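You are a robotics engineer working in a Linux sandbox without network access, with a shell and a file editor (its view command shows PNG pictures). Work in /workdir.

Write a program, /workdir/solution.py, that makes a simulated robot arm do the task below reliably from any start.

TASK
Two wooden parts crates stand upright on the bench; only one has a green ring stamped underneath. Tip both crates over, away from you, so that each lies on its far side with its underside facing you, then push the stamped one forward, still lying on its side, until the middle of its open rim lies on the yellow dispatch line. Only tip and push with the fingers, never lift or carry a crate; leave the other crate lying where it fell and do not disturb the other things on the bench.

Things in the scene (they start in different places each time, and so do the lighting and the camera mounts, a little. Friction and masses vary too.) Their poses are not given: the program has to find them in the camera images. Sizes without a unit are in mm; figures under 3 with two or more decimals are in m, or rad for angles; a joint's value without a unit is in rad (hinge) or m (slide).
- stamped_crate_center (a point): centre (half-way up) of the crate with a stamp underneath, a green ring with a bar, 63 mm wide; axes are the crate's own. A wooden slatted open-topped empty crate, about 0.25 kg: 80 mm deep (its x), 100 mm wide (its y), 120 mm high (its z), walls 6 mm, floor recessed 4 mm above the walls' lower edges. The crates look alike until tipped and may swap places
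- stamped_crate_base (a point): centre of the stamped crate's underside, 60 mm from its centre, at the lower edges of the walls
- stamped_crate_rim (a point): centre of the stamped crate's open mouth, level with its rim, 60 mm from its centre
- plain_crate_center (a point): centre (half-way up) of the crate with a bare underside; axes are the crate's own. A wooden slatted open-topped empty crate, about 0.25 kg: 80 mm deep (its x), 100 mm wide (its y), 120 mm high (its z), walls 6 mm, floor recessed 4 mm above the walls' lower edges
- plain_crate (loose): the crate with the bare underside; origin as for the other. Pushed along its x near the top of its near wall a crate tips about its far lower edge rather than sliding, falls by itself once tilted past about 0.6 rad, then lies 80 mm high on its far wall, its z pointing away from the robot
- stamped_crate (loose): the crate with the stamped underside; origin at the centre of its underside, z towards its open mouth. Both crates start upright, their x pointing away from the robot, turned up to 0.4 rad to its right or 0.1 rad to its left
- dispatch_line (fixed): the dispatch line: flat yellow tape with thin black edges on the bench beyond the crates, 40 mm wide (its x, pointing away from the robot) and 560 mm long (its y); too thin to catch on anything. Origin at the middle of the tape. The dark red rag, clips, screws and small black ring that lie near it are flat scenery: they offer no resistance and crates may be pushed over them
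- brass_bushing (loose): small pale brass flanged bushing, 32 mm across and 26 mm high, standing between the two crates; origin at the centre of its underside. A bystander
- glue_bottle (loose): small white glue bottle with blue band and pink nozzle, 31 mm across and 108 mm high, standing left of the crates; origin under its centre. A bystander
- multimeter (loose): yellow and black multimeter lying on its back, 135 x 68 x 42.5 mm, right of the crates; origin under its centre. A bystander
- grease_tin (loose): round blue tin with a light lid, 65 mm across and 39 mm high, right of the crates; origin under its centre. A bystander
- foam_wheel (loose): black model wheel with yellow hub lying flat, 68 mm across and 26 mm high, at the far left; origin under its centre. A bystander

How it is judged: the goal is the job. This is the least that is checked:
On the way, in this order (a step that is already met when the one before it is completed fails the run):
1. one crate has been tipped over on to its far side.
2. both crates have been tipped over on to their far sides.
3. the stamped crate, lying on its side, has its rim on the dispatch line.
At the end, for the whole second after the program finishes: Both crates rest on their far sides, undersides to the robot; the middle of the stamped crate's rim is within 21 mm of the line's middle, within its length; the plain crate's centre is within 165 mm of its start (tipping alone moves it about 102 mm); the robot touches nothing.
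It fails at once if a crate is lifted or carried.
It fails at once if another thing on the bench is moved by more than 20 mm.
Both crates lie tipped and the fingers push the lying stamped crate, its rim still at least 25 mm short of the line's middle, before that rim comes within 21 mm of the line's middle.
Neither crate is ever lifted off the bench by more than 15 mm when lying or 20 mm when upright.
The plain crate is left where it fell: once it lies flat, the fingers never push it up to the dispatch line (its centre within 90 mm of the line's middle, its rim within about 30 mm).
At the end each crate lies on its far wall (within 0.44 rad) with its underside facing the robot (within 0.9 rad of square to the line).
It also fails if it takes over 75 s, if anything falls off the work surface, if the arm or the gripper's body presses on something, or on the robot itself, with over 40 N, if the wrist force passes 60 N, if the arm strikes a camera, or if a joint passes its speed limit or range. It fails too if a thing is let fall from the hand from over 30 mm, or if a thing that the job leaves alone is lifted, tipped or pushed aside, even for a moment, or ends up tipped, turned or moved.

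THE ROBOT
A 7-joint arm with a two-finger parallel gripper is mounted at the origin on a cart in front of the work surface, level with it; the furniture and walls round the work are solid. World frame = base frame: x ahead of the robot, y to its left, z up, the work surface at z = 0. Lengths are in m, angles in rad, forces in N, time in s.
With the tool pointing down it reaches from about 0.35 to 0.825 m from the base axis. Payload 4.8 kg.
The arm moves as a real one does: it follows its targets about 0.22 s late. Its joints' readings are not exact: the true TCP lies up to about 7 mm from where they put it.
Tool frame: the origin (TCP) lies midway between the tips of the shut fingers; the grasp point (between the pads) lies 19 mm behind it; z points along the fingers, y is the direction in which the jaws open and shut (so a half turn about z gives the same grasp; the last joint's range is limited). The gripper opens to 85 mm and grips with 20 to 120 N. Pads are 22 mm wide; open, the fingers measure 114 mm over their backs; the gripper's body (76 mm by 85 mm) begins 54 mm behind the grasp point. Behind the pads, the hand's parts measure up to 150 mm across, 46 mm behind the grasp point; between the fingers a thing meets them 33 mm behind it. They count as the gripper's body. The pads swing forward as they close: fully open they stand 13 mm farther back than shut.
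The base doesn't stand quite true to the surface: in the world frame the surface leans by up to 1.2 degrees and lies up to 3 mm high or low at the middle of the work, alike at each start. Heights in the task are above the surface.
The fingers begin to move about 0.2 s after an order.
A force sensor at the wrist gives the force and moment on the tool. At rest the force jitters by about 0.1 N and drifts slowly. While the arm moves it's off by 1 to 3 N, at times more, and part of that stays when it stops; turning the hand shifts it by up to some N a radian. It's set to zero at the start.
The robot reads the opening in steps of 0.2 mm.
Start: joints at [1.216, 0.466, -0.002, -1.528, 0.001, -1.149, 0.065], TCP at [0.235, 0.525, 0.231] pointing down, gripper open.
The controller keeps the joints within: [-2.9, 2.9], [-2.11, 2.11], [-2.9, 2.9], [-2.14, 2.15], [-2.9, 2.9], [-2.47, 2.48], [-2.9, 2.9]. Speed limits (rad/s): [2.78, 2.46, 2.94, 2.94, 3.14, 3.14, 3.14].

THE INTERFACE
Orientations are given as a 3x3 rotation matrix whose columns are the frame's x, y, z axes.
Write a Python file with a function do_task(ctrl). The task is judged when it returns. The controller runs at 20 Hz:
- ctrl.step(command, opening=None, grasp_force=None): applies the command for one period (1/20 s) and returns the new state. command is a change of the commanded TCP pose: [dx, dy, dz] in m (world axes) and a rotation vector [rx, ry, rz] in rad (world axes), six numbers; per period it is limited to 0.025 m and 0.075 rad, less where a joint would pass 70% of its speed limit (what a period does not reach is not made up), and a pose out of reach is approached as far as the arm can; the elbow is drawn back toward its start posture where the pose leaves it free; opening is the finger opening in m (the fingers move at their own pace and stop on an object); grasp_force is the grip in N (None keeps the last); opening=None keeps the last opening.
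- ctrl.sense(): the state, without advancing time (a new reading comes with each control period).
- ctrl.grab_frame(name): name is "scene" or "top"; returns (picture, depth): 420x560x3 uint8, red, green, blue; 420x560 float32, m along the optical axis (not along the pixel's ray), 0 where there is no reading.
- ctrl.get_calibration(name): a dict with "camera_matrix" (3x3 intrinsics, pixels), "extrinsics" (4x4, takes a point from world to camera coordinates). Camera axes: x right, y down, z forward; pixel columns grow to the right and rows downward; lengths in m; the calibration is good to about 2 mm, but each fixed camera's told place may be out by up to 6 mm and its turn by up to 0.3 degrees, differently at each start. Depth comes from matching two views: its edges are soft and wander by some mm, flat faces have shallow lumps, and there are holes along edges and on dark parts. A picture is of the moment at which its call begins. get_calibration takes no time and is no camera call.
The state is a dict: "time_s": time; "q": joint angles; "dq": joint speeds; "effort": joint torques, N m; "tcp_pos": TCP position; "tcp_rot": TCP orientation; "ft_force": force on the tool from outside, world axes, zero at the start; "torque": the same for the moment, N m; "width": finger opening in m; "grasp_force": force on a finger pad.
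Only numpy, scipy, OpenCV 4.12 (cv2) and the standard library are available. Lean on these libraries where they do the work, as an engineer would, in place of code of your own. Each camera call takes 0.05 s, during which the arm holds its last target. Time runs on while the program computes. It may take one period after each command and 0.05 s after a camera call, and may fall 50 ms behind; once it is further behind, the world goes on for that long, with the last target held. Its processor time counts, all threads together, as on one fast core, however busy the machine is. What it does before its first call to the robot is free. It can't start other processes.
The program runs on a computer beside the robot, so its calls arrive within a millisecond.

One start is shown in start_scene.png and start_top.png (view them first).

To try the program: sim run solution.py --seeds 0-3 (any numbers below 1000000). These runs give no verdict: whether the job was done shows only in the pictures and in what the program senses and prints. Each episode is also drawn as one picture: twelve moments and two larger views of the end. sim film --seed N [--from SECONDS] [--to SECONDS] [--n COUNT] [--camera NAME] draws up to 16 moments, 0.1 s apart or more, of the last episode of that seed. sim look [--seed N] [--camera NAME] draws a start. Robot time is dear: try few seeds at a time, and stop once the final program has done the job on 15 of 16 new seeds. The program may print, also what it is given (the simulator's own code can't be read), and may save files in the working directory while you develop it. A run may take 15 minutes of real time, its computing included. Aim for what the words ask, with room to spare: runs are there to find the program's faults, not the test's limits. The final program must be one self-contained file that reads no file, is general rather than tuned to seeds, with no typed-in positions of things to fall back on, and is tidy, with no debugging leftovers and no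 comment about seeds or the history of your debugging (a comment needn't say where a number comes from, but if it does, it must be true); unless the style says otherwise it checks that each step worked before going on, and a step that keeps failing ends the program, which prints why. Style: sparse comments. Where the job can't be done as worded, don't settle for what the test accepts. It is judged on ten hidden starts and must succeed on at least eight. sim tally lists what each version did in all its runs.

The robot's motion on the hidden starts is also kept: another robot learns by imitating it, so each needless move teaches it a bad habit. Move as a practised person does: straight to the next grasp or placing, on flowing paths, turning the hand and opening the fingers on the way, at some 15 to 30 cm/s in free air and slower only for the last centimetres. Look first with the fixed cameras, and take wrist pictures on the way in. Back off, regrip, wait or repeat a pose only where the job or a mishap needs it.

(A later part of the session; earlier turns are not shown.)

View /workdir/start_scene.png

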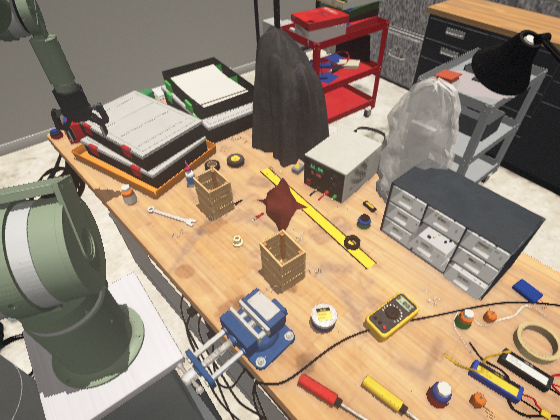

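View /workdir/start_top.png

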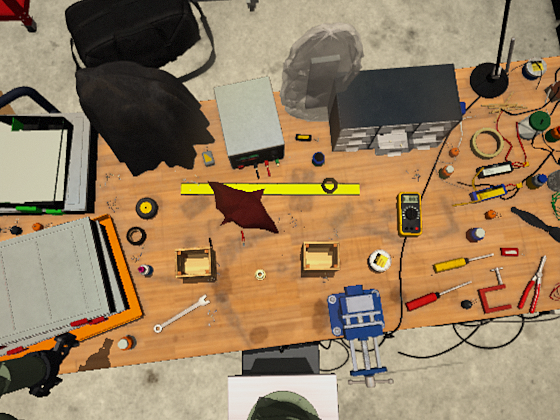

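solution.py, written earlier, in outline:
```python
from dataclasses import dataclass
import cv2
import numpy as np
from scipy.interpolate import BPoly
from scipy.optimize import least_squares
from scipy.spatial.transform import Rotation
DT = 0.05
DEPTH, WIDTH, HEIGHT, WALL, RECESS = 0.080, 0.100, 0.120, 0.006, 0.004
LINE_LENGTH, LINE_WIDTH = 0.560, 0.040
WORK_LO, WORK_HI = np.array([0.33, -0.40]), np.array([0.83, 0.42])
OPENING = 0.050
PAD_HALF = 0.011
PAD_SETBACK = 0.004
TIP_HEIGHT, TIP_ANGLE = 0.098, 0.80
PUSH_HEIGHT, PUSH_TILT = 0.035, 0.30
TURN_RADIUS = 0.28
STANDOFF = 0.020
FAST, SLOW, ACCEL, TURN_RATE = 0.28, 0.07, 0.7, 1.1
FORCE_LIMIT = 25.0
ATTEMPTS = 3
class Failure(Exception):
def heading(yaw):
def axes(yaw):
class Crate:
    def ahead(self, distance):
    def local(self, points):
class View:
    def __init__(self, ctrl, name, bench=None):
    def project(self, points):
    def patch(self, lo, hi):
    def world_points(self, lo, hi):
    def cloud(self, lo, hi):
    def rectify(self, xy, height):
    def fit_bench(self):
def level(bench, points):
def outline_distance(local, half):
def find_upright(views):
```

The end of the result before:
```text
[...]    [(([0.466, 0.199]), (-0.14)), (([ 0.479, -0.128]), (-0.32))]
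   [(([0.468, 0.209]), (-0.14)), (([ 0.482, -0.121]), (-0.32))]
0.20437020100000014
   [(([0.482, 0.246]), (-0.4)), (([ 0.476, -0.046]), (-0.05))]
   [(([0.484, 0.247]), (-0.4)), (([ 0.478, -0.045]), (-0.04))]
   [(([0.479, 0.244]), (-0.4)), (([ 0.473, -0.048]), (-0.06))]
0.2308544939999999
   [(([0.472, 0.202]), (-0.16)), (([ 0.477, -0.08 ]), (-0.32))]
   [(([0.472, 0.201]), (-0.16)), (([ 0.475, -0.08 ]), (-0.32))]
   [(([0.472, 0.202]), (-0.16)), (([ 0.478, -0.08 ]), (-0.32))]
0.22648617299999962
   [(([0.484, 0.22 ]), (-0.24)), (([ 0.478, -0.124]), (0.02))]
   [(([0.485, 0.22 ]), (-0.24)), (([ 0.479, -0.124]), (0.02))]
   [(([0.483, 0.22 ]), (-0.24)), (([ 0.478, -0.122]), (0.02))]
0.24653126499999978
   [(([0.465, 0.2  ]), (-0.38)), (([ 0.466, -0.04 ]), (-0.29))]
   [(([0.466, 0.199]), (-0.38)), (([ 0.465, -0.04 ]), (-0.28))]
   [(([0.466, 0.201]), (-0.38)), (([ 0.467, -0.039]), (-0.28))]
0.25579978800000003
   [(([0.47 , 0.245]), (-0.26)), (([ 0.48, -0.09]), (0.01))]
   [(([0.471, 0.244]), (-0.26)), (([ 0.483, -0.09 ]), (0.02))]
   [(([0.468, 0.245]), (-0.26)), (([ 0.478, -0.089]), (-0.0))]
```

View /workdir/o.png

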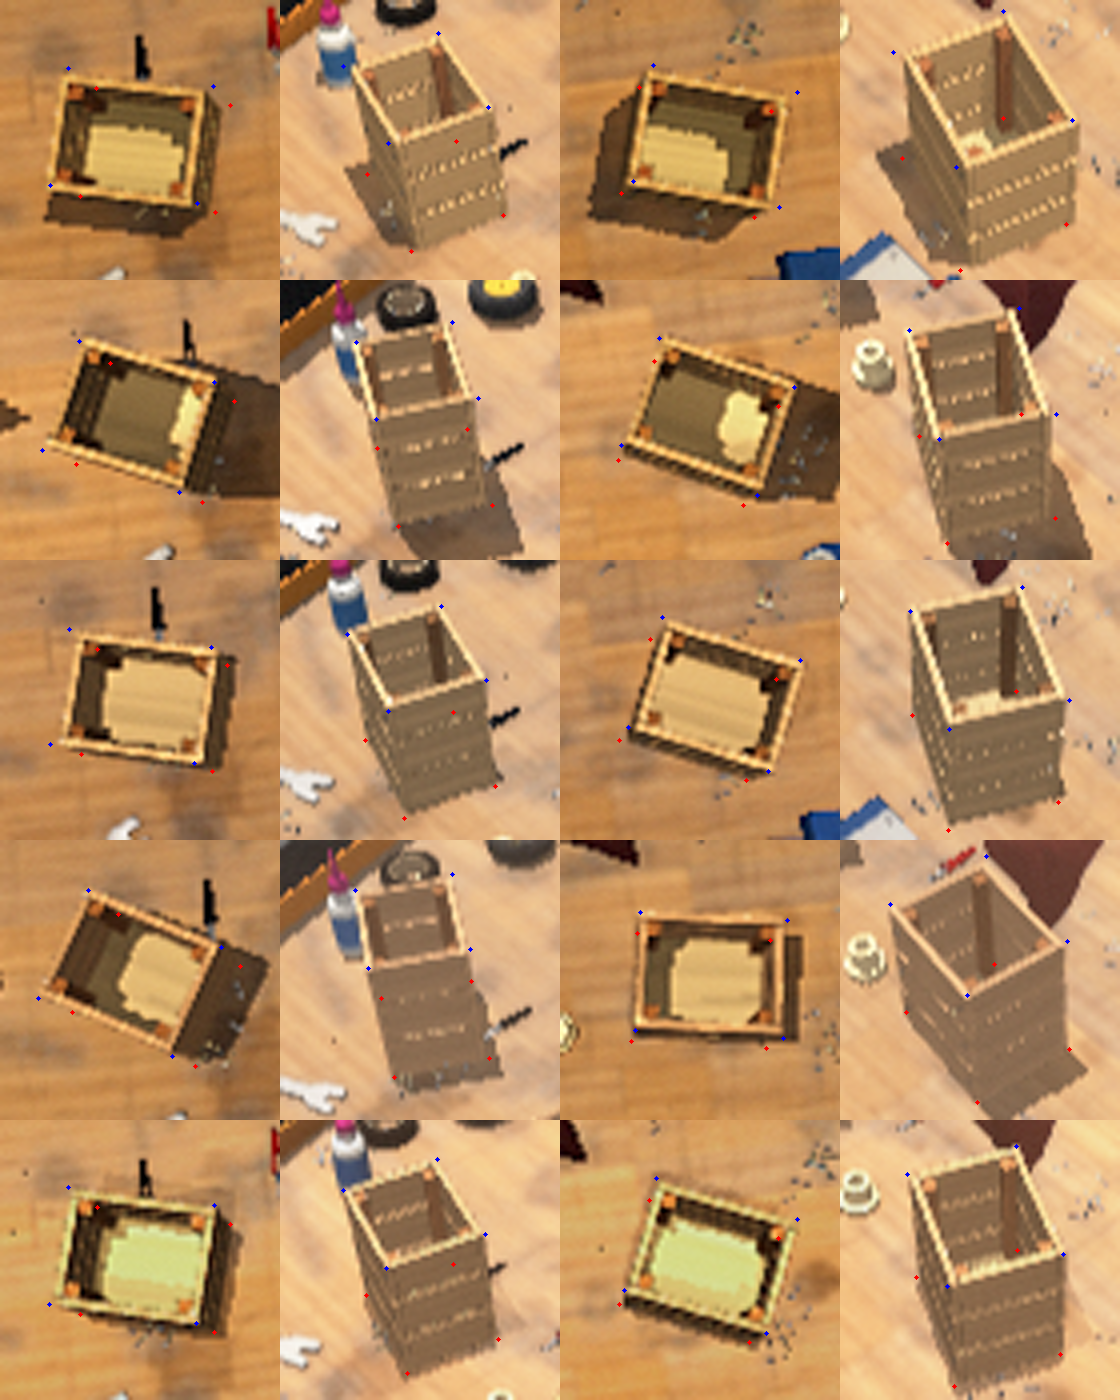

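```bash
cd /workdir; cat >> solution.py <<'E'


def find_line(view, beyond):
    """The dispatch line's middle, and the heading that crosses it squarely."""
    cell = 0.002
    xy = np.dstack(np.mgrid[beyond:WORK_HI[0]:cell, WORK_LO[1]:WORK_HI[1]:cell])
    picture = view.rectify(xy, 0.0).astype(np.float32)
    yellowness = np.minimum(picture[..., 0], picture[..., 1]) - picture[..., 2]
    points = xy[yellowness > (np.median(yellowness) + np.percentile(yellowness, 97)) / 2]

    def fullest_window(values, length):
        values = np.sort(values)
        counts = np.searchsorted(values, values + length) - np.arange(len(values))
        return counts.max(), values[counts.argmax()] + length / 2

    yaw = max(np.arange(-0.3, 0.3, 0.02), key=lambda a: fullest_window(points @ heading(a), LINE_WIDTH)[0])
    for direction, length in zip(axes(yaw).T, (LINE_WIDTH, LINE_LENGTH)):
        along = points @ direction
        points = points[np.abs(along - fullest_window(along, length)[1]) < length / 2 + 0.004]
    corners = cv2.boxPoints(cv2.minAreaRect(points.astype(np.float32))).astype(float)
    short, long = sorted([corners[1] - corners[0], corners[2] - corners[1]], key=np.linalg.norm)
    if np.linalg.norm(long) < 0.8 * LINE_LENGTH or len(points) * cell ** 2 < 0.3 * LINE_LENGTH * LINE_WIDTH:
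        raise Failure("the dispatch line was not found")
    return Crate(corners.mean(0), np.arctan(short[1] / short[0]))


def hand_rotation(yaw, tilt):
    return Rotation.from_euler("ZYX", [yaw, -tilt, np.pi])


def bezier(*controls):
    """Poses (x, y, z, yaw, tilt) along a Bezier curve."""
    return BPoly(np.array(controls)[:, None], [0, 1])(np.linspace(0, 1, 80))


class Arm:
    def __init__(self, ctrl):
        self.ctrl = ctrl
        state = ctrl.sense()
        self.rotation = Rotation.from_matrix(state["tcp_rot"])
        yaw, pitch, _ = self.rotation.as_euler("ZYX")
        self.pose = np.r_[state["tcp_pos"], yaw, -pitch]

    def command(self, pose):
        rotation = hand_rotation(*pose[3:])
        state = self.ctrl.step(np.r_[pose[:3] - self.pose[:3], (rotation * self.rotation.inv()).as_rotvec()],
                               opening=OPENING)
        self.pose, self.rotation = pose, rotation
        if np.linalg.norm(state["ft_force"]) > FORCE_LIMIT:
            raise Failure("the hand ran into something")

    def follow(self, *legs):
        """Run through (poses, top speed) legs in one flowing motion, from rest to rest."""
        poses = np.vstack([self.pose] + [p for p, _ in legs])
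        limit = np.concatenate([[0.0]] + [np.full(len(p), v) for p, v in legs])
        change = np.diff(poses, axis=0)
        step = np.maximum(np.linalg.norm(change[:, :3], axis=1),
                          np.linalg.norm(change[:, 3:], axis=1) * FAST / TURN_RATE)
        keep = np.r_[True, step > 1e-7]
        poses, limit, distance = poses[keep], limit[keep], np.r_[0, np.cumsum(step)][keep]
        limit[-1] = 0
        speed = np.sqrt((limit ** 2 + 2 * ACCEL * np.abs(distance[:, None] - distance)).min(1))
        times = np.r_[0, np.cumsum(2 * np.diff(distance) / (speed[1:] + speed[:-1]))]
        for t in np.linspace(0, times[-1], int(np.ceil(times[-1] / DT)) + 1)[1:]:
            self.command(np.array([np.interp(t, times, column) for column in poses.T]))

    def wait(self, seconds):
        for _ in range(round(seconds / DT)):
            self.command(self.pose)


def hand_pose(bench, crate, ahead, height, tilt=0.0):
    """The pose that puts the fingertips' leading edge on the crate's centre line."""
    xy = crate.ahead(ahead - PAD_HALF * np.cos(tilt) + PAD_SETBACK * np.sin(tilt))
    z = level(bench, xy) + height - PAD_HALF * np.sin(tilt) - PAD_SETBACK * np.cos(tilt)
    return np.r_[xy, z, crate.yaw, tilt]


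def tipping_arc(bench, crate):
    """Follow the touched point of the near wall as the crate turns about its far lower edge."""
    return np.array([hand_pose(bench, crate, DEPTH / 2 - DEPTH * np.cos(a) + TIP_HEIGHT * np.sin(a),
                               DEPTH * np.sin(a) + TIP_HEIGHT * np.cos(a))
                     for a in np.linspace(0, TIP_ANGLE, 40)])
E
cat > dev1.py <<'E'
import pickle,os
exec(open('/workdir/solution.py').read())
class Log:
    def __init__(s,c): s.c=c;s.fr=[];s.st=[];s.tag=''
    def sense(s): return s.c.sense()
    def get_calibration(s,n): return s.c.get_calibration(n)
    def grab_frame(s,n):
        st=s.c.sense();f=s.c.grab_frame(n);s.fr.append((s.tag,n,f,s.c.get_calibration(n),st));return f
    def step(s,c,**k):
        r=s.c.step(c,**k);s.st.append((c,r));return r
def do_task(ctrl):
    ctrl=Log(ctrl)
    def snap(t):
        ctrl.tag=t;ctrl.grab_frame('scene');ctrl.grab_frame('top')
    V=[View(ctrl,'top'),View(ctrl,'scene')]
    bench=(V[0].bench+V[1].bench)/2
    cr=sorted(find_upright(V),key=lambda c:-c.xy[1]);line=find_line(V[0],cr[0].xy[0]+.1);print(cr,line,find_line(V[1],cr[0].xy[0]+.1))
    arm=Arm(ctrl)
    for i,c in enumerate(cr):
        pre=hand_pose(bench,c,-DEPTH/2-STANDOFF,TIP_HEIGHT+.004)
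        over=hand_pose(bench,c,-DEPTH/2-STANDOFF-.025,.19)
        near=hand_pose(bench,c,-DEPTH/2-STANDOFF-.012,TIP_HEIGHT+.02)
        p=arm.pose.copy();p[2]=max(p[2],.19)
        if i: p[0]-=.08
        arc=tipping_arc(bench,c)
        arm.follow((bezier(arm.pose,p,over,near,pre),FAST),(bezier(pre,arc[0]),SLOW),(arc,.11))
        if i: 
            arm.follow((bezier(arm.pose,hand_pose(bench,c,0.01,.14,.1)),SLOW));snap('fall')
    ly=Crate(c.ahead(.1),c.yaw)
    arm.wait(.2);snap('fall2')
    st=hand_pose(bench,ly,-.06-STANDOFF,PUSH_HEIGHT,PUSH_TILT)
    arm.follow((bezier(arm.pose,hand_pose(bench,ly,-.11,.12,.2),hand_pose(bench,ly,-.11,PUSH_HEIGHT,.3),st),FAST))
    snap('pre')
    D=(line.xy-ly.ahead(.06))@heading(line.yaw);print(D)
    turn=np.clip(line.yaw-ly.yaw,-D/TURN_RADIUS,D/TURN_RADIUS)
    ps=[];b=Crate(ly.ahead(-.06),ly.yaw)
    for k in range(40):
        ps.append(hand_pose(bench,b,RECESS,PUSH_HEIGHT,PUSH_TILT));b=Crate(b.ahead(D/40),b.yaw+turn/40)
    arm.follow((np.array(ps),SLOW));arm.wait(.3);snap('pushed');print('exp',Crate(b.ahead(.06),b.yaw))
    arm.follow((bezier(arm.pose,hand_pose(bench,b,-.04,.04,.3),hand_pose(bench,b,-.05,.1,.3)),FAST));arm.wait(.2);snap('end')
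    pickle.dump((ctrl.fr,ctrl.st,[(k.xy,k.yaw) for k in cr+[line]]),open('data/r%d.pkl'%int(abs(V[0].extrinsics[0,3])*1e6),'wb'))
E
sim run dev1.py --seeds 0-2; ls pics data
```

```text
seed 0: ran (13.12 s, 0.12 s of it while the program computed)
  peaks (forces smoothed over 0.04 s; joint_speed as a share of its limit): {'wrist_N': 3.85, 'joint_speed': 0.4}
  printed:
    [Crate(xy=array([0.48164477, 0.24574762]), yaw=np.float64(-0.40000000000000013)), Crate(xy=array([ 0.47555758, -0.04612117]), yaw=np.float64(-0.0500000000000002))] Crate(xy=array([0.72900879, 0.02973226]), yaw=np.float64(-0.06127252632337424)) Crate(xy=array([0.7248987 , 0.02961966]), yaw=np.float64(-0.06073572416664694))
    0.08834093168952777
    exp Crate(xy=array([ 0.66359947, -0.05669436]), yaw=np.float64(-0.061272526323374196))
seed 1: ran (13.23 s, 0.13 s of it while the program computed)
  peaks (forces smoothed over 0.04 s; joint_speed as a share of its limit): {'wrist_N': 6.93, 'joint_speed': 0.36}
  printed:
    [Crate(xy=array([0.46845198, 0.20388067]), yaw=np.float64(-0.14000000000000024)), Crate(xy=array([ 0.47293705, -0.1291191 ]), yaw=np.float64(-0.20000000000000018))] Crate(xy=array([0.71467912, 0.06506737]), yaw=np.float64(0.054889397571414075)) Crate(xy=array([0.72185737, 0.0574644 ]), yaw=np.float64(0.055193104859559305))
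    0.09720083846669071
    exp Crate(xy=array([ 0.66870951, -0.14110938]), yaw=np.float64(0.05488939757141404))
seed 2: ran (12.97 s, 0.12 s of it while the program computed)
  peaks (forces smoothed over 0.04 s; joint_speed as a share of its limit): {'wrist_N': 4.27, 'joint_speed': 0.36}
  printed:
    [Crate(xy=array([0.47749585, 0.2348717 ]), yaw=np.float64(-0.3200000000000002)), Crate(xy=array([ 0.47126068, -0.06819445]), yaw=np.float64(-0.3800000000000001))] Crate(xy=array([0.71366447, 0.03345522]), yaw=np.float64(-0.04874215900380818)) Crate(xy=array([0.70780671, 0.0399847 ]), yaw=np.float64(-0.04914119197491602))
    0.08586179236256797
    exp Crate(xy=array([ 0.65150978, -0.10696871]), yaw=np.float64(-0.07335074156225731))
seed 0 drawn, picture: /workdir/pics/film_11_0.png
seed 1 drawn, picture: /workdir/pics/film_11_1.png
seed 2 drawn, picture: /workdir/pics/film_11_2.png
3 run
data:
c0_18358.pkl
c1_30433.pkl
c2_19859.pkl
c3_22986.pkl
c4_22159.pkl
c5_10888.pkl
c6_20745.pkl
c7_3164.pkl
r18358.pkl
r22986.pkl
r30433.pkl

pics:
film_11_0.png
film_11_1.png
film_11_2.png
```

View /workdir/pics/film_11_1.png

```bash
cd /workdir; cat > v3.py <<'E'
import pickle,glob,cv2,numpy as np
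rows=[]
for f in sorted(glob.glob('data/r*')):
    fr,st,cr=pickle.load(open(f,'rb'))
    for cam in('scene','top'):
        rows.append(np.hstack([cv2.resize((x[2][0][140:300,170:370] if cam=='scene' else x[2][0][150:310,165:365])[...,::-1],None,fx=2,fy=2,interpolation=cv2.INTER_CUBIC) for x in fr if x[1]==cam and x[0] in('fall','fall2','pushed','end')]))
cv2.imwrite('o.png',np.vstack(rows[:4]));cv2.imwrite('o2.png',np.vstack(rows[4:]))
fr,st,cr=pickle.load(open('data/r18358.pkl','rb'))
c=fr[0][4]['tcp_pos']+np.cumsum([s[0][:3] for s in st],0)
for k in range(0,len(st),3): s=st[k][1];print('%.2f'%s['time_s'],(c[k]*1000).round(),(s['tcp_pos']*1000).round(),s['ft_force'].round(1),s['q'][[3,5,6]].round(2),s['width'])
E
python3 v3.py
```

View /workdir/o.png

View /workdir/o2.png

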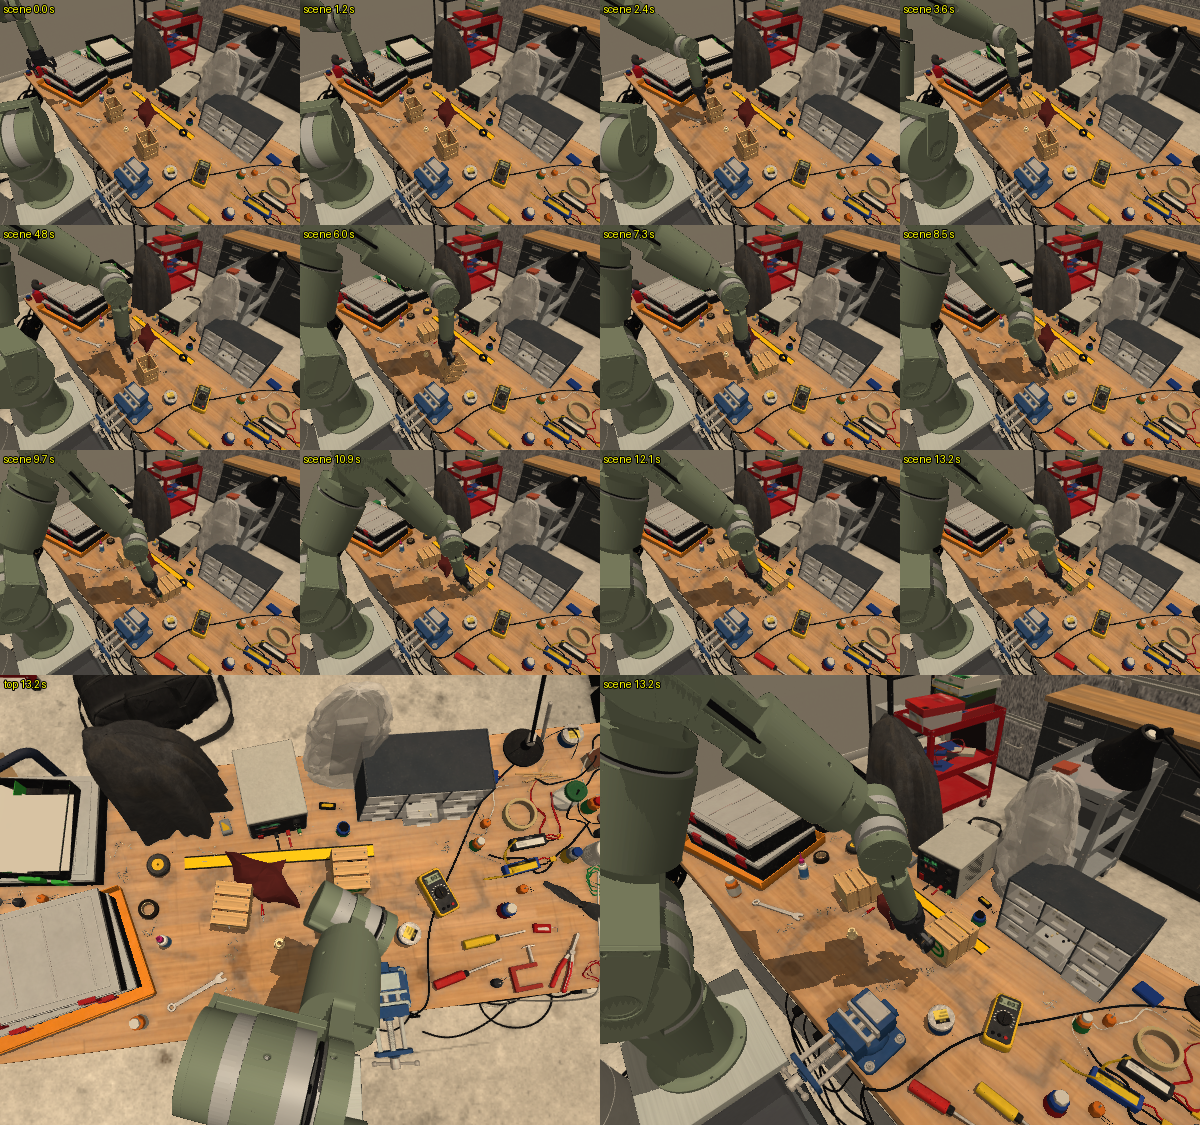

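```text
0.28 [235. 524. 230.] [235. 524. 231.] [ 0.1 -0.1  0. ] [-1.53 -1.15  0.06] 0.085505
0.43 [240. 512. 229.] [235. 524. 231.] [-0.2  0.  -0.3] [-1.53 -1.15  0.06] 0.085505
0.58 [252. 486. 224.] [238. 520. 231.] [-0.1  2.3  0.6] [-1.54 -1.14  0.08] 0.06615
0.73 [269. 450. 217.] [247. 497. 227.] [-1.1  0.8 -2. ] [-1.58 -1.12  0.13] 0.04998
0.88 [286. 412. 209.] [263. 465. 222.] [-1.7 -0.2  0. ] [-1.64 -1.09  0.19] 0.04998
1.03 [304. 376. 199.] [280. 429. 215.] [-2.6 -1.5  1.5] [-1.69 -1.05  0.27] 0.04998
1.18 [322. 339. 188.] [297. 392. 206.] [-3.7 -1.  -0.7] [-1.75 -1.01  0.33] 0.04998
1.33 [339. 304. 175.] [315. 356. 196.] [-2.  -0.7  0.9] [-1.79 -0.98  0.39] 0.04998
1.48 [357. 269. 160.] [333. 321. 186.] [-3.  -0.2  0.7] [-1.83 -0.94  0.44] 0.04998
1.63 [375. 238. 139.] [351. 287. 173.] [-5.2  0.6 -0.9] [-1.86 -0.9   0.48] 0.04998
1.78 [390. 218. 117.] [370. 255. 155.] [-5.8  0.1  0.8] [-1.88 -0.85  0.51] 0.04998
1.93 [399. 214. 102.] [385. 229. 132.] [-3.8  0.4 -0.6] [-1.9  -0.8   0.52] 0.04998
2.08 [409. 212. 100.] [396. 214. 113.] [-4.1  0.3 -0.2] [-1.9  -0.77  0.51] 0.04998
2.23 [419. 211.  99.] [399. 210. 101.] [-4.9  0.  -0.9] [-1.9  -0.76  0.51] 0.04998
2.38 [432. 209. 108.] [413. 212. 100.] [-5.2  0.4  0.2] [-1.88 -0.76  0.5 ] 0.04998
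2.53 [446. 207. 116.] [427. 212. 106.] [-7.   1.9  1.1] [-1.85 -0.78  0.49] 0.04998
2.68 [461. 205. 121.] [441. 209. 114.] [-7.1 -0.2  2.4] [-1.81 -0.81  0.49] 0.04998
2.83 [477. 203. 125.] [456. 207. 121.] [-6.4  0.5  2. ] [-1.78 -0.84  0.48] 0.04998
2.98 [493. 200. 127.] [472. 205. 125.] [-6.6  0.4  1. ] [-1.74 -0.86  0.48] 0.04998
3.13 [508. 198. 127.] [487. 202. 126.] [-6.4  0.2  1.3] [-1.71 -0.88  0.47] 0.04998
3.28 [510. 198. 128.] [502. 200. 127.] [-4.7  0.4 -0.3] [-1.67 -0.9   0.47] 0.04998
3.43 [501. 196. 135.] [509. 198. 126.] [-5.   0.   0.4] [-1.66 -0.9   0.46] 0.04998
3.58 [481. 181. 148.] [508. 197. 130.] [-4.6  0.4 -1.1] [-1.66 -0.91  0.47] 0.04998
3.73 [459. 149. 160.] [490. 188. 141.] [-5.   1.4 -0.8] [-1.71 -0.91  0.47] 0.04998
3.88 [442. 112. 167.] [469. 166. 157.] [-5.7  0.5 -0.2] [-1.77 -0.91  0.44] 0.04998
4.03 [428.  72. 169.] [449. 133. 169.] [-5.8  1.4 -0.5] [-1.84 -0.91  0.4 ] 0.04998
4.18 [416.  32. 168.] [435.  94. 173.] [-5.9 -0.1  0.2] [-1.89 -0.9   0.34] 0.04998
4.33 [406.  -8. 163.] [422.  54. 173.] [-5.7 -0.3  1.1] [-1.93 -0.88  0.26] 0.04998
4.48 [399. -48. 154.] [413.  12. 170.] [-5.6  0.6  0.7] [-1.96 -0.87  0.17] 0.04998
4.63 [395. -86. 139.] [405. -28. 164.] [-3.5  0.4  0.2] [-1.99 -0.84  0.07] 0.04998
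4.78 [ 397. -110.  116.] [402. -67. 153.] [-5.5 -0.5  0.1] [-2.   -0.81 -0.04] 0.04998
4.93 [ 404. -115.  102.] [ 400. -100.  134.] [-6.3 -1.   0.2] [-2.   -0.77 -0.12] 0.04998
5.08 [ 414. -117.  100.] [ 400. -112.  113.] [-6.   0.4 -0.3] [-2.   -0.73 -0.16] 0.04998
5.23 [ 424. -119.   99.] [ 404. -114.  101.] [-5.8  1.3 -0.7] [-1.99 -0.72 -0.17] 0.04998
5.38 [ 437. -122.  108.] [ 421. -117.  101.] [-6.1 -0.3 -1. ] [-1.96 -0.72 -0.17] 0.04998
5.53 [ 451. -125.  116.] [ 433. -118.  106.] [-7.7 -0.1  1.6] [-1.92 -0.74 -0.17] 0.04998
5.68 [ 466. -128.  121.] [ 447. -122.  115.] [-6.4  1.4 -0.1] [-1.88 -0.78 -0.15] 0.04998
5.83 [ 481. -131.  125.] [ 462. -125.  121.] [-6.5  1.   1.5] [-1.84 -0.81 -0.14] 0.04998
5.98 [ 497. -134.  127.] [ 476. -129.  124.] [-7.6 -0.1  1.1] [-1.8  -0.83 -0.13] 0.04998
6.13 [ 512. -137.  126.] [ 492. -132.  126.] [-5.3  0.8  0.5] [-1.76 -0.86 -0.12] 0.04998
6.28 [ 515. -138.  126.] [ 507. -136.  127.] [-5.1  0.2 -0.1] [-1.72 -0.87 -0.11] 0.04998
6.43 [ 506. -136.  129.] [ 514. -137.  125.] [-5.9  0.8 -0.5] [-1.7  -0.88 -0.1 ] 0.04998
6.58 [ 497. -134.  132.] [ 512. -137.  126.] [-5.   0.   0.3] [-1.72 -0.86 -0.1 ] 0.04998
6.73 [ 488. -132.  134.] [ 501. -135.  130.] [-6.2 -0.7  0.3] [-1.77 -0.83 -0.1 ] 0.04998
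6.88 [ 478. -130.  137.] [ 493. -133.  137.] [-5.4  0.4 -0.2] [-1.82 -0.79 -0.11] 0.04998
7.03 [ 472. -129.  139.] [ 483. -131.  139.] [-5.4  0.3 -0.1] [-1.86 -0.76 -0.11] 0.04998
7.28 [ 472. -129.  139.] [ 473. -129.  141.] [-5.9 -0.  -0.3] [-1.9  -0.73 -0.11] 0.04998
7.53 [ 470. -129.  136.] [ 473. -129.  140.] [-6.   0.2 -0.5] [-1.91 -0.72 -0.11] 0.04998
7.68 [ 464. -127.  121.] [ 473. -130.  138.] [-5.5 -0.8  0.6] [-1.92 -0.7  -0.11] 0.04998
7.83 [ 459. -126.   88.] [ 469. -129.  126.] [-6.8  1.1  1.2] [-1.97 -0.62 -0.13] 0.04998
7.98 [ 464. -127.   52.] [ 466. -127.  105.] [-6.9  0.2  1.1] [-2.05 -0.47 -0.17] 0.04998
8.13 [ 476. -130.   34.] [ 467. -123.   74.] [-6.3  1.  -0.9] [-2.11 -0.32 -0.28] 0.04998
8.28 [ 483. -131.   32.] [ 471. -126.   44.] [-6.4  0.8 -0.8] [-2.13 -0.22 -0.36] 0.04998
8.53 [ 489. -132.   32.] [ 477. -130.   31.] [-7.   0.5 -1. ] [-2.12 -0.19 -0.39] 0.04998
8.68 [ 494. -133.   32.] [ 487. -132.   35.] [-6.4  0.5 -1.4] [-2.1  -0.19 -0.39] 0.04998
8.83 [ 499. -134.   32.] [ 496. -133.   37.] [-6.4  0.2 -0.4] [-2.09 -0.19 -0.38] 0.04998
8.98 [ 504. -135.   32.] [ 499. -133.   34.] [-6.7  0.7 -1.1] [-2.08 -0.2  -0.38] 0.04998
9.13 [ 511. -137.   32.] [ 502. -136.   32.] [-6.8  0.3 -0.8] [-2.06 -0.21 -0.37] 0.04998
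9.28 [ 521. -139.   32.] [ 508. -137.   33.] [-6.3  0.8 -0.8] [-2.05 -0.22 -0.37] 0.04998
9.43 [ 532. -141.   33.] [ 517. -137.   34.] [-8.2  0.4 -1.6] [-2.02 -0.24 -0.38] 0.04998
9.58 [ 542. -142.   33.] [ 528. -139.   34.] [-11.6   1.    4.3] [-2.   -0.25 -0.4 ] 0.04998
9.73 [ 552. -143.   33.] [ 538. -141.   33.] [-11.3   0.1   4.2] [-1.98 -0.27 -0.42] 0.04998
9.88 [ 563. -144.   33.] [ 548. -143.   33.] [-11.4  -0.5   3.9] [-1.95 -0.28 -0.44] 0.04998
10.03 [ 573. -145.   33.] [ 559. -144.   33.] [-9.9 -0.7  1.9] [-1.93 -0.3  -0.45] 0.04998
10.18 [ 584. -145.   33.] [ 569. -144.   33.] [-9.5 -0.2  2.4] [-1.9  -0.32 -0.47] 0.04998
10.33 [ 594. -145.   33.] [ 580. -144.   33.] [-9.2 -1.3  1.6] [-1.88 -0.33 -0.48] 0.04998
10.48 [ 601. -145.   33.] [ 590. -145.   34.] [-8.6 -1.3  1.6] [-1.85 -0.35 -0.49] 0.04998
10.63 [ 601. -145.   33.] [ 599. -145.   33.] [-9.8 -1.1  2.7] [-1.83 -0.36 -0.5 ] 0.04998
10.78 [ 601. -145.   33.] [ 600. -145.   33.] [-9.7 -1.   2.4] [-1.83 -0.37 -0.5 ] 0.04998
11.03 [ 594. -145.   34.] [ 601. -144.   33.] [-8.7 -2.   1.5] [-1.83 -0.37 -0.5 ] 0.04998
11.18 [ 575. -146.   44.] [ 600. -145.   33.] [-4.4 -0.5 -0.6] [-1.83 -0.37 -0.51] 0.04998
11.33 [ 557. -147.   70.] [ 582. -146.   37.] [-5.7  1.  -1.6] [-1.87 -0.36 -0.53] 0.04998
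11.48 [ 551. -148.   91.] [ 565. -145.   58.] [-6.1 -0.  -1.9] [-1.91 -0.38 -0.54] 0.04998
11.63 [ 550. -148.   98.] [ 559. -148.   87.] [-6.5 -0.7 -0.1] [-1.93 -0.41 -0.54] 0.04998
11.78 [ 550. -148.   98.] [ 555. -150.  101.] [-5.2 -0.6 -0.4] [-1.93 -0.44 -0.54] 0.04998
```

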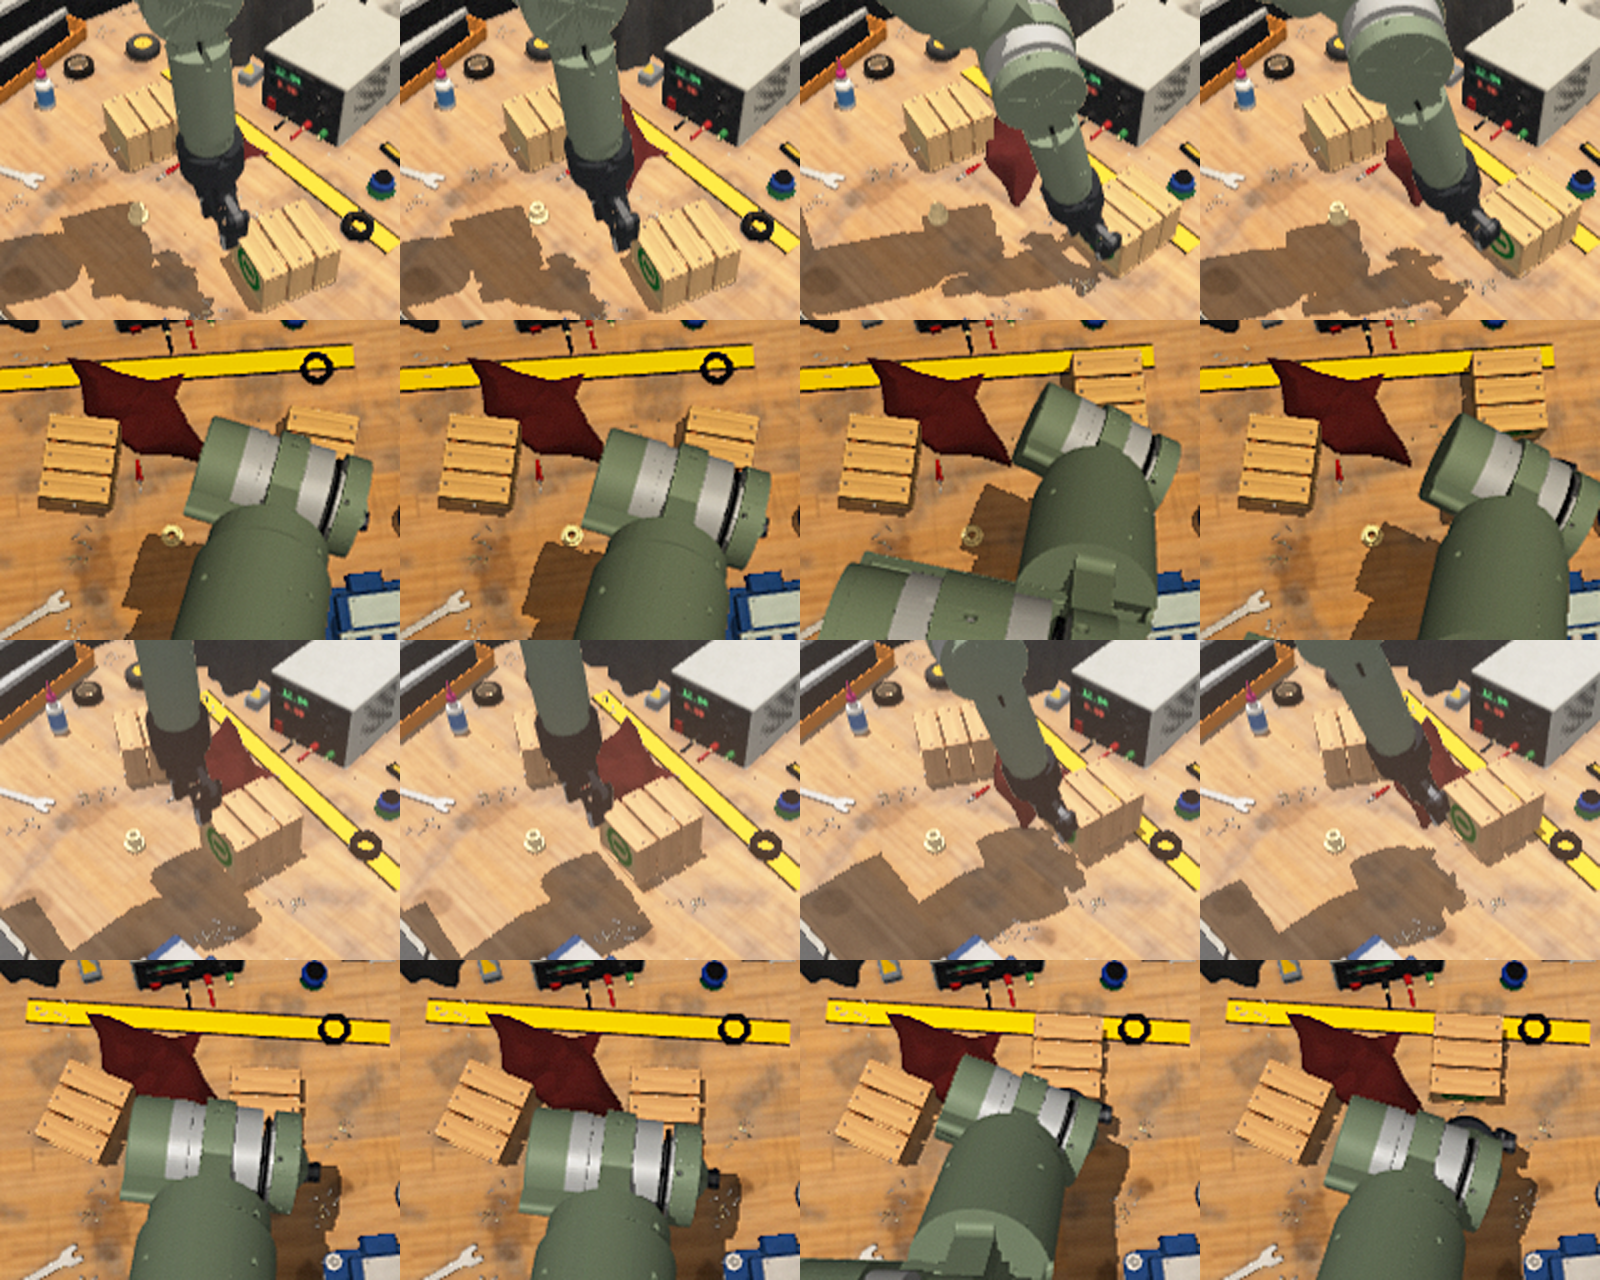

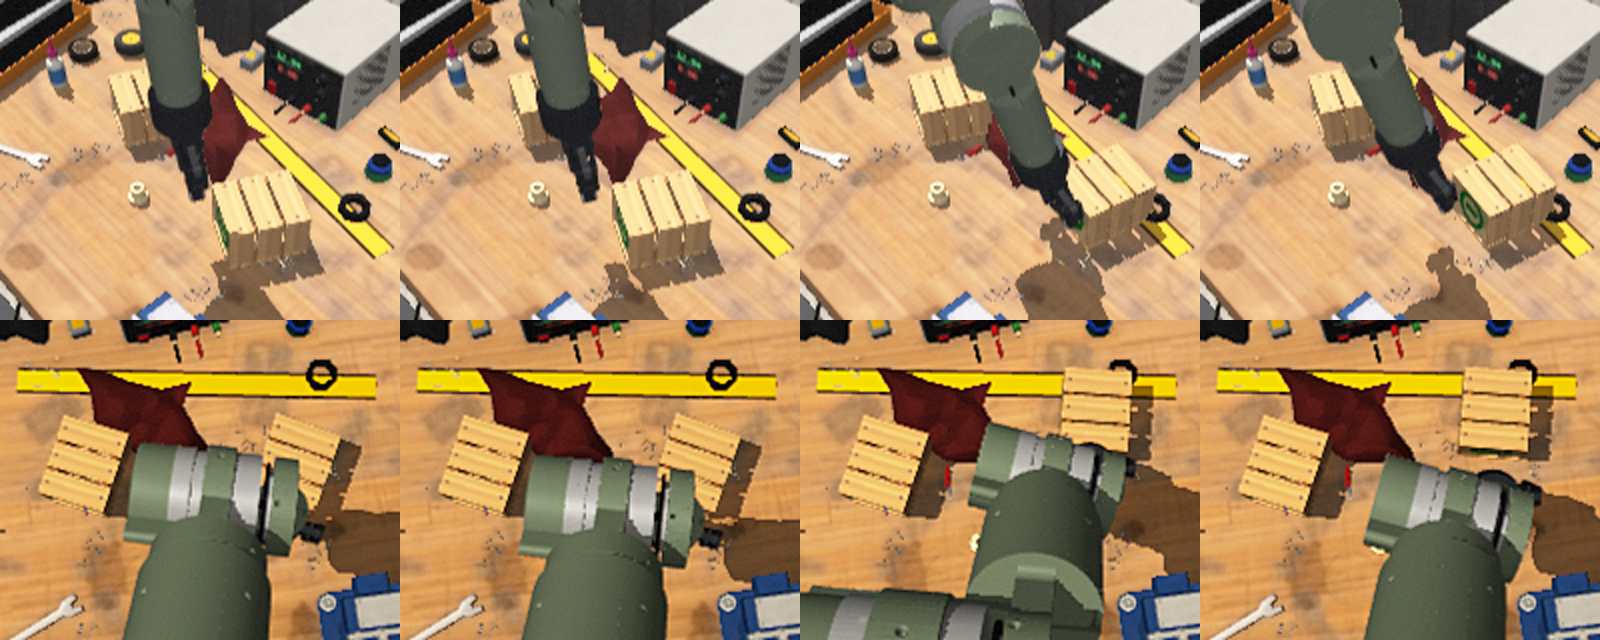

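```bash
cd /workdir; cat > t2.py <<'E'
import pickle,glob,cv2,numpy as np
from solution import *
class C:
    def __init__(s,x): s.x=x
    def grab_frame(s,n): return s.x[2]
    def get_calibration(s,n): return s.x[3]
rows=[]
for f in sorted(glob.glob('data/r*')):
    fr,st,cr=pickle.load(open(f,'rb'))
    b={x[1]:View(C(x),'').bench for x in fr[:2]}
    r=[];r2=[];r3=[]
    for cam,i in(('top',0),('scene',0),('scene',1),('top',1)):
        x=[x for x in fr if x[0]=='fall' and x[1]==cam][0];v=View(C(x),cam,b[cam])
        c=Crate(*cr[i]);c=Crate(c.ahead(.1),c.yaw)
        off=np.dstack(np.mgrid[-90:91,-90:91])*.001
        im=v.rectify(c.xy-off@axes(c.yaw).T,.08)[...,::-1].copy()
        for a in(30,150):
            for bb in(40,140): cv2.circle(im,(bb,a),1,(255,0,0),-1)
        r.append(im)
        p=v.cloud(c.xy-.13,c.xy+.13);l=-c.local(p);h=np.zeros((181,181,3),'u1')
        col=cv2.applyColorMap(np.clip(p[:,2]/.12*255,0,255).astype('u1')[None],cv2.COLORMAP_TURBO)[0]
        for k in np.argsort(p[:,2]): cv2.circle(h,(int(l[k,1]*1000+90),int(l[k,0]*1000+90)),1,col[k].tolist(),-1)
        r2.append(h)
        if (cam,i)==('scene',1):
            u,w=v.project(np.r_[c.ahead(-.056),.04]).astype(int);q=v.rgb[w-12:w+12:2,u-7:u+7].astype(int);print(q[...,1]-q[...,0]);print(q[6])
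            print(im[:,70:110,1].mean(1).astype(int)[24:156])
    rows.append(np.hstack(r+r2))
cv2.imwrite('o.png',cv2.resize(np.vstack(rows),None,fx=1.3,fy=1.3))
E
python3 t2.py
```

View /workdir/o.png

```text
[[  2  -2   1   2  -6 -16 -34 -30 -32 -29 -35 -38 -38 -38]
 [-16 -22 -24 -24 -20  11  43  -1 -46 -33 -30 -30 -36 -38]
 [-47 -32 -33 -21 -21  58  60  46  24 -46 -34 -30 -30 -35]
 [-36 -31 -31 -23 -18  43  39 -18 -10  21 -35 -35 -30 -28]
 [-35 -33 -42 -24 -18  21  48  -1  33 -18  -1 -22 -38 -34]
 [-37 -36 -30 -34 -30 -19  48  32  31  29 -11  -2   5 -48]
 [-37 -37 -35 -32 -35 -29   0  44 -19  33  27  -7  20  27]
 [-36 -36 -37 -36 -32 -34 -30  16  29 -17  30  59  -7  33]
 [-54 -35 -36 -35 -35 -33 -32 -34  25  30 -18   0  38  10]
 [-50 -52 -37 -37 -36 -37 -34 -31 -32  13  27  -7  -7   1]
 [-52 -51 -51 -36 -35 -36 -34 -34 -32 -33 -13  46  28  28]
 [-53 -49 -49 -53 -33 -35 -34 -34 -36 -33 -33 -31  11  49]]
[[140 103  69]
 [137 100  66]
 [131  96  62]
 [122  90  62]
 [148 113  76]
 [146 117  81]
 [ 97  97  60]
 [ 31  75  31]
 [126 107  74]
 [ 46  79  39]
 [ 57  84  44]
 [111 104  67]
 [ 70  90  50]
 [ 54  81  37]]
[178 185 194 201 206 207 205 205 206 209 212 213 211 206 202 200 199 200
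 201 203 204 205 206 206 207 208 209 210 213 216 219 220 220 219 216 209
 195 173 147 126 118 122 137 158 180 197 204 205 205 205 207 211 213 212
 209 204 200 198 199 200 202 203 204 205 206 207 207 207 209 211 214 218
 220 220 219 218 214 204 185 158 132 115 113 124 144 169 191 203 206 206
 205 206 209 212 214 211 206 201 198 198 200 201 203 204 205 206 207 207
 207 207 209 212 215 218 219 218 217 215 209 194 168 135 107  91  84  83
  83  82  81  79  79  79]
[[-22 -25 -28 -31 -39 -33 -33 -34 -36 -34 -30 -31 -33 -36]
 [-25 -18  11  16  -2 -28 -35 -34 -33 -35 -35 -35 -30 -31]
 [-26  -1  20  17   6  12  -3 -46 -47 -48 -48 -36 -36 -34]
 [-23 -14  19   8 -19 -23 -15  10 -20 -35 -34 -48 -34 -36]
 [-24 -23  12  19  -7  12 -16 -24  -8  15 -22 -33 -34 -47]
 [-32 -25 -24  12   9  -6  19  11 -14  -7  12   9 -32 -33]
 [-33 -35 -30 -10  13 -14 -15   5  19  11   0  20   6 -27]
 [-31 -31 -33 -32 -12  14  13 -24  -9  12  14   0  18 -13]
 [-30 -30 -30 -30 -33 -34   1  11 -13 -22 -15 -17  19  10]
 [-30 -31 -30 -31 -30 -32 -34 -16  12  17   3  11  19  17]
 [-29 -29 -28 -30 -32 -33 -34 -33 -33 -17   2  13  12  -5]
 [-25 -27 -29 -30 -32 -33 -33 -33 -32 -34 -46 -27 -25 -24]]
[[144 111  83]
 [150 115  85]
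 [147 117  89]
 [118 108  76]
 [ 82  95  56]
 [125 111  79]
 [126 111  80]
 [ 91  96  59]
 [ 70  89  48]
 [ 88  99  59]
 [107 107  71]
 [ 69  89  46]
 [101 107  69]
 [148 121  92]]
[200 201 203 203 203 203 203 202 202 203 203 203 203 204 205 205 206 207
 209 211 213 215 216 218 218 218 217 215 214 213 212 212 212 213 213 214
 215 215 216 214 208 197 180 159 140 129 129 138 152 168 182 193 199 201
 202 203 204 205 206 208 210 212 214 216 218 218 218 218 217 215 214 213
 212 212 212 213 214 214 215 215 214 211 205 194 177 155 133 120 122 135
 154 173 187 195 199 200 202 203 204 205 206 208 209 212 214 216 217 218
 218 217 216 215 213 212 212 212 212 212 211 206 198 189 178 166 153 139
 126 114 105 101 100 102]
[[-44 -45 -30 -30 -20 -17 -23 -21 -21 -24 -26 -25 -16 -14]
 [-45 -45 -33 -28   7 -17 -21 -23 -20 -21 -25 -26 -22 -16]
 [-41 -44 -37 -27  22  43 -34 -24 -22 -19 -21 -26 -25 -20]
 [-45 -42 -36 -29  11  18 -22 -21 -22 -22 -20 -24 -25 -25]
 [-41 -42 -42 -31  -7  24  42 -34 -22 -23 -21 -20 -23 -23]
 [-50 -47 -51 -22 -42  34  33  -2 -40 -23 -23 -20 -21 -24]
 [-49 -51 -52 -47 -15  -9  28  58   7 -27 -24 -23 -19 -22]
 [-45 -46 -51 -52 -47 -29  41   8  55   5 -41 -23 -42 -38]
 [-47 -47 -44 -47 -52 -21  -4  13  14  52 -24 -35 -31 -32]
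 [-44 -45 -47 -47 -47 -48 -15  51   2  38  -2 -34 -32 -30]
 [-46 -44 -44 -44 -46 -47 -47 -43  67  61  -4 -31 -30 -30]
 [-45 -45 -47 -46 -44 -45 -51 -21 -12  16 -14 -31 -31 -30]]
[[238 189 133]
 [237 186 130]
 [237 185 129]
 [189 142  99]
 [253 238 176]
 [143 134  88]
 [ 85 113  66]
 [ 32  90  37]
 [ 87  94  57]
 [251 224 158]
 [252 228 164]
 [253 230 167]
 [253 234 170]
 [253 231 169]]
[139 147 154 161 166 171 179 193 209 221 225 225 225 225 226 228 231 233
 236 237 237 236 234 232 229 226 225 224 224 225 226 227 229 230 230 230
 229 229 228 228 227 222 205 172 136 109 101 110 133 167 199 219 226 226
 226 226 227 229 232 235 237 238 238 236 234 232 229 227 226 225 225 226
 227 229 230 231 231 231 231 230 229 229 229 221 197 160 125 105 102 116
 146 183 213 226 228 227 227 227 229 231 233 236 237 239 238 237 234 232
 229 227 226 226 226 227 228 230 231 232 232 232 231 230 230 230 229 216
 186 147 117 104 101 100]
```

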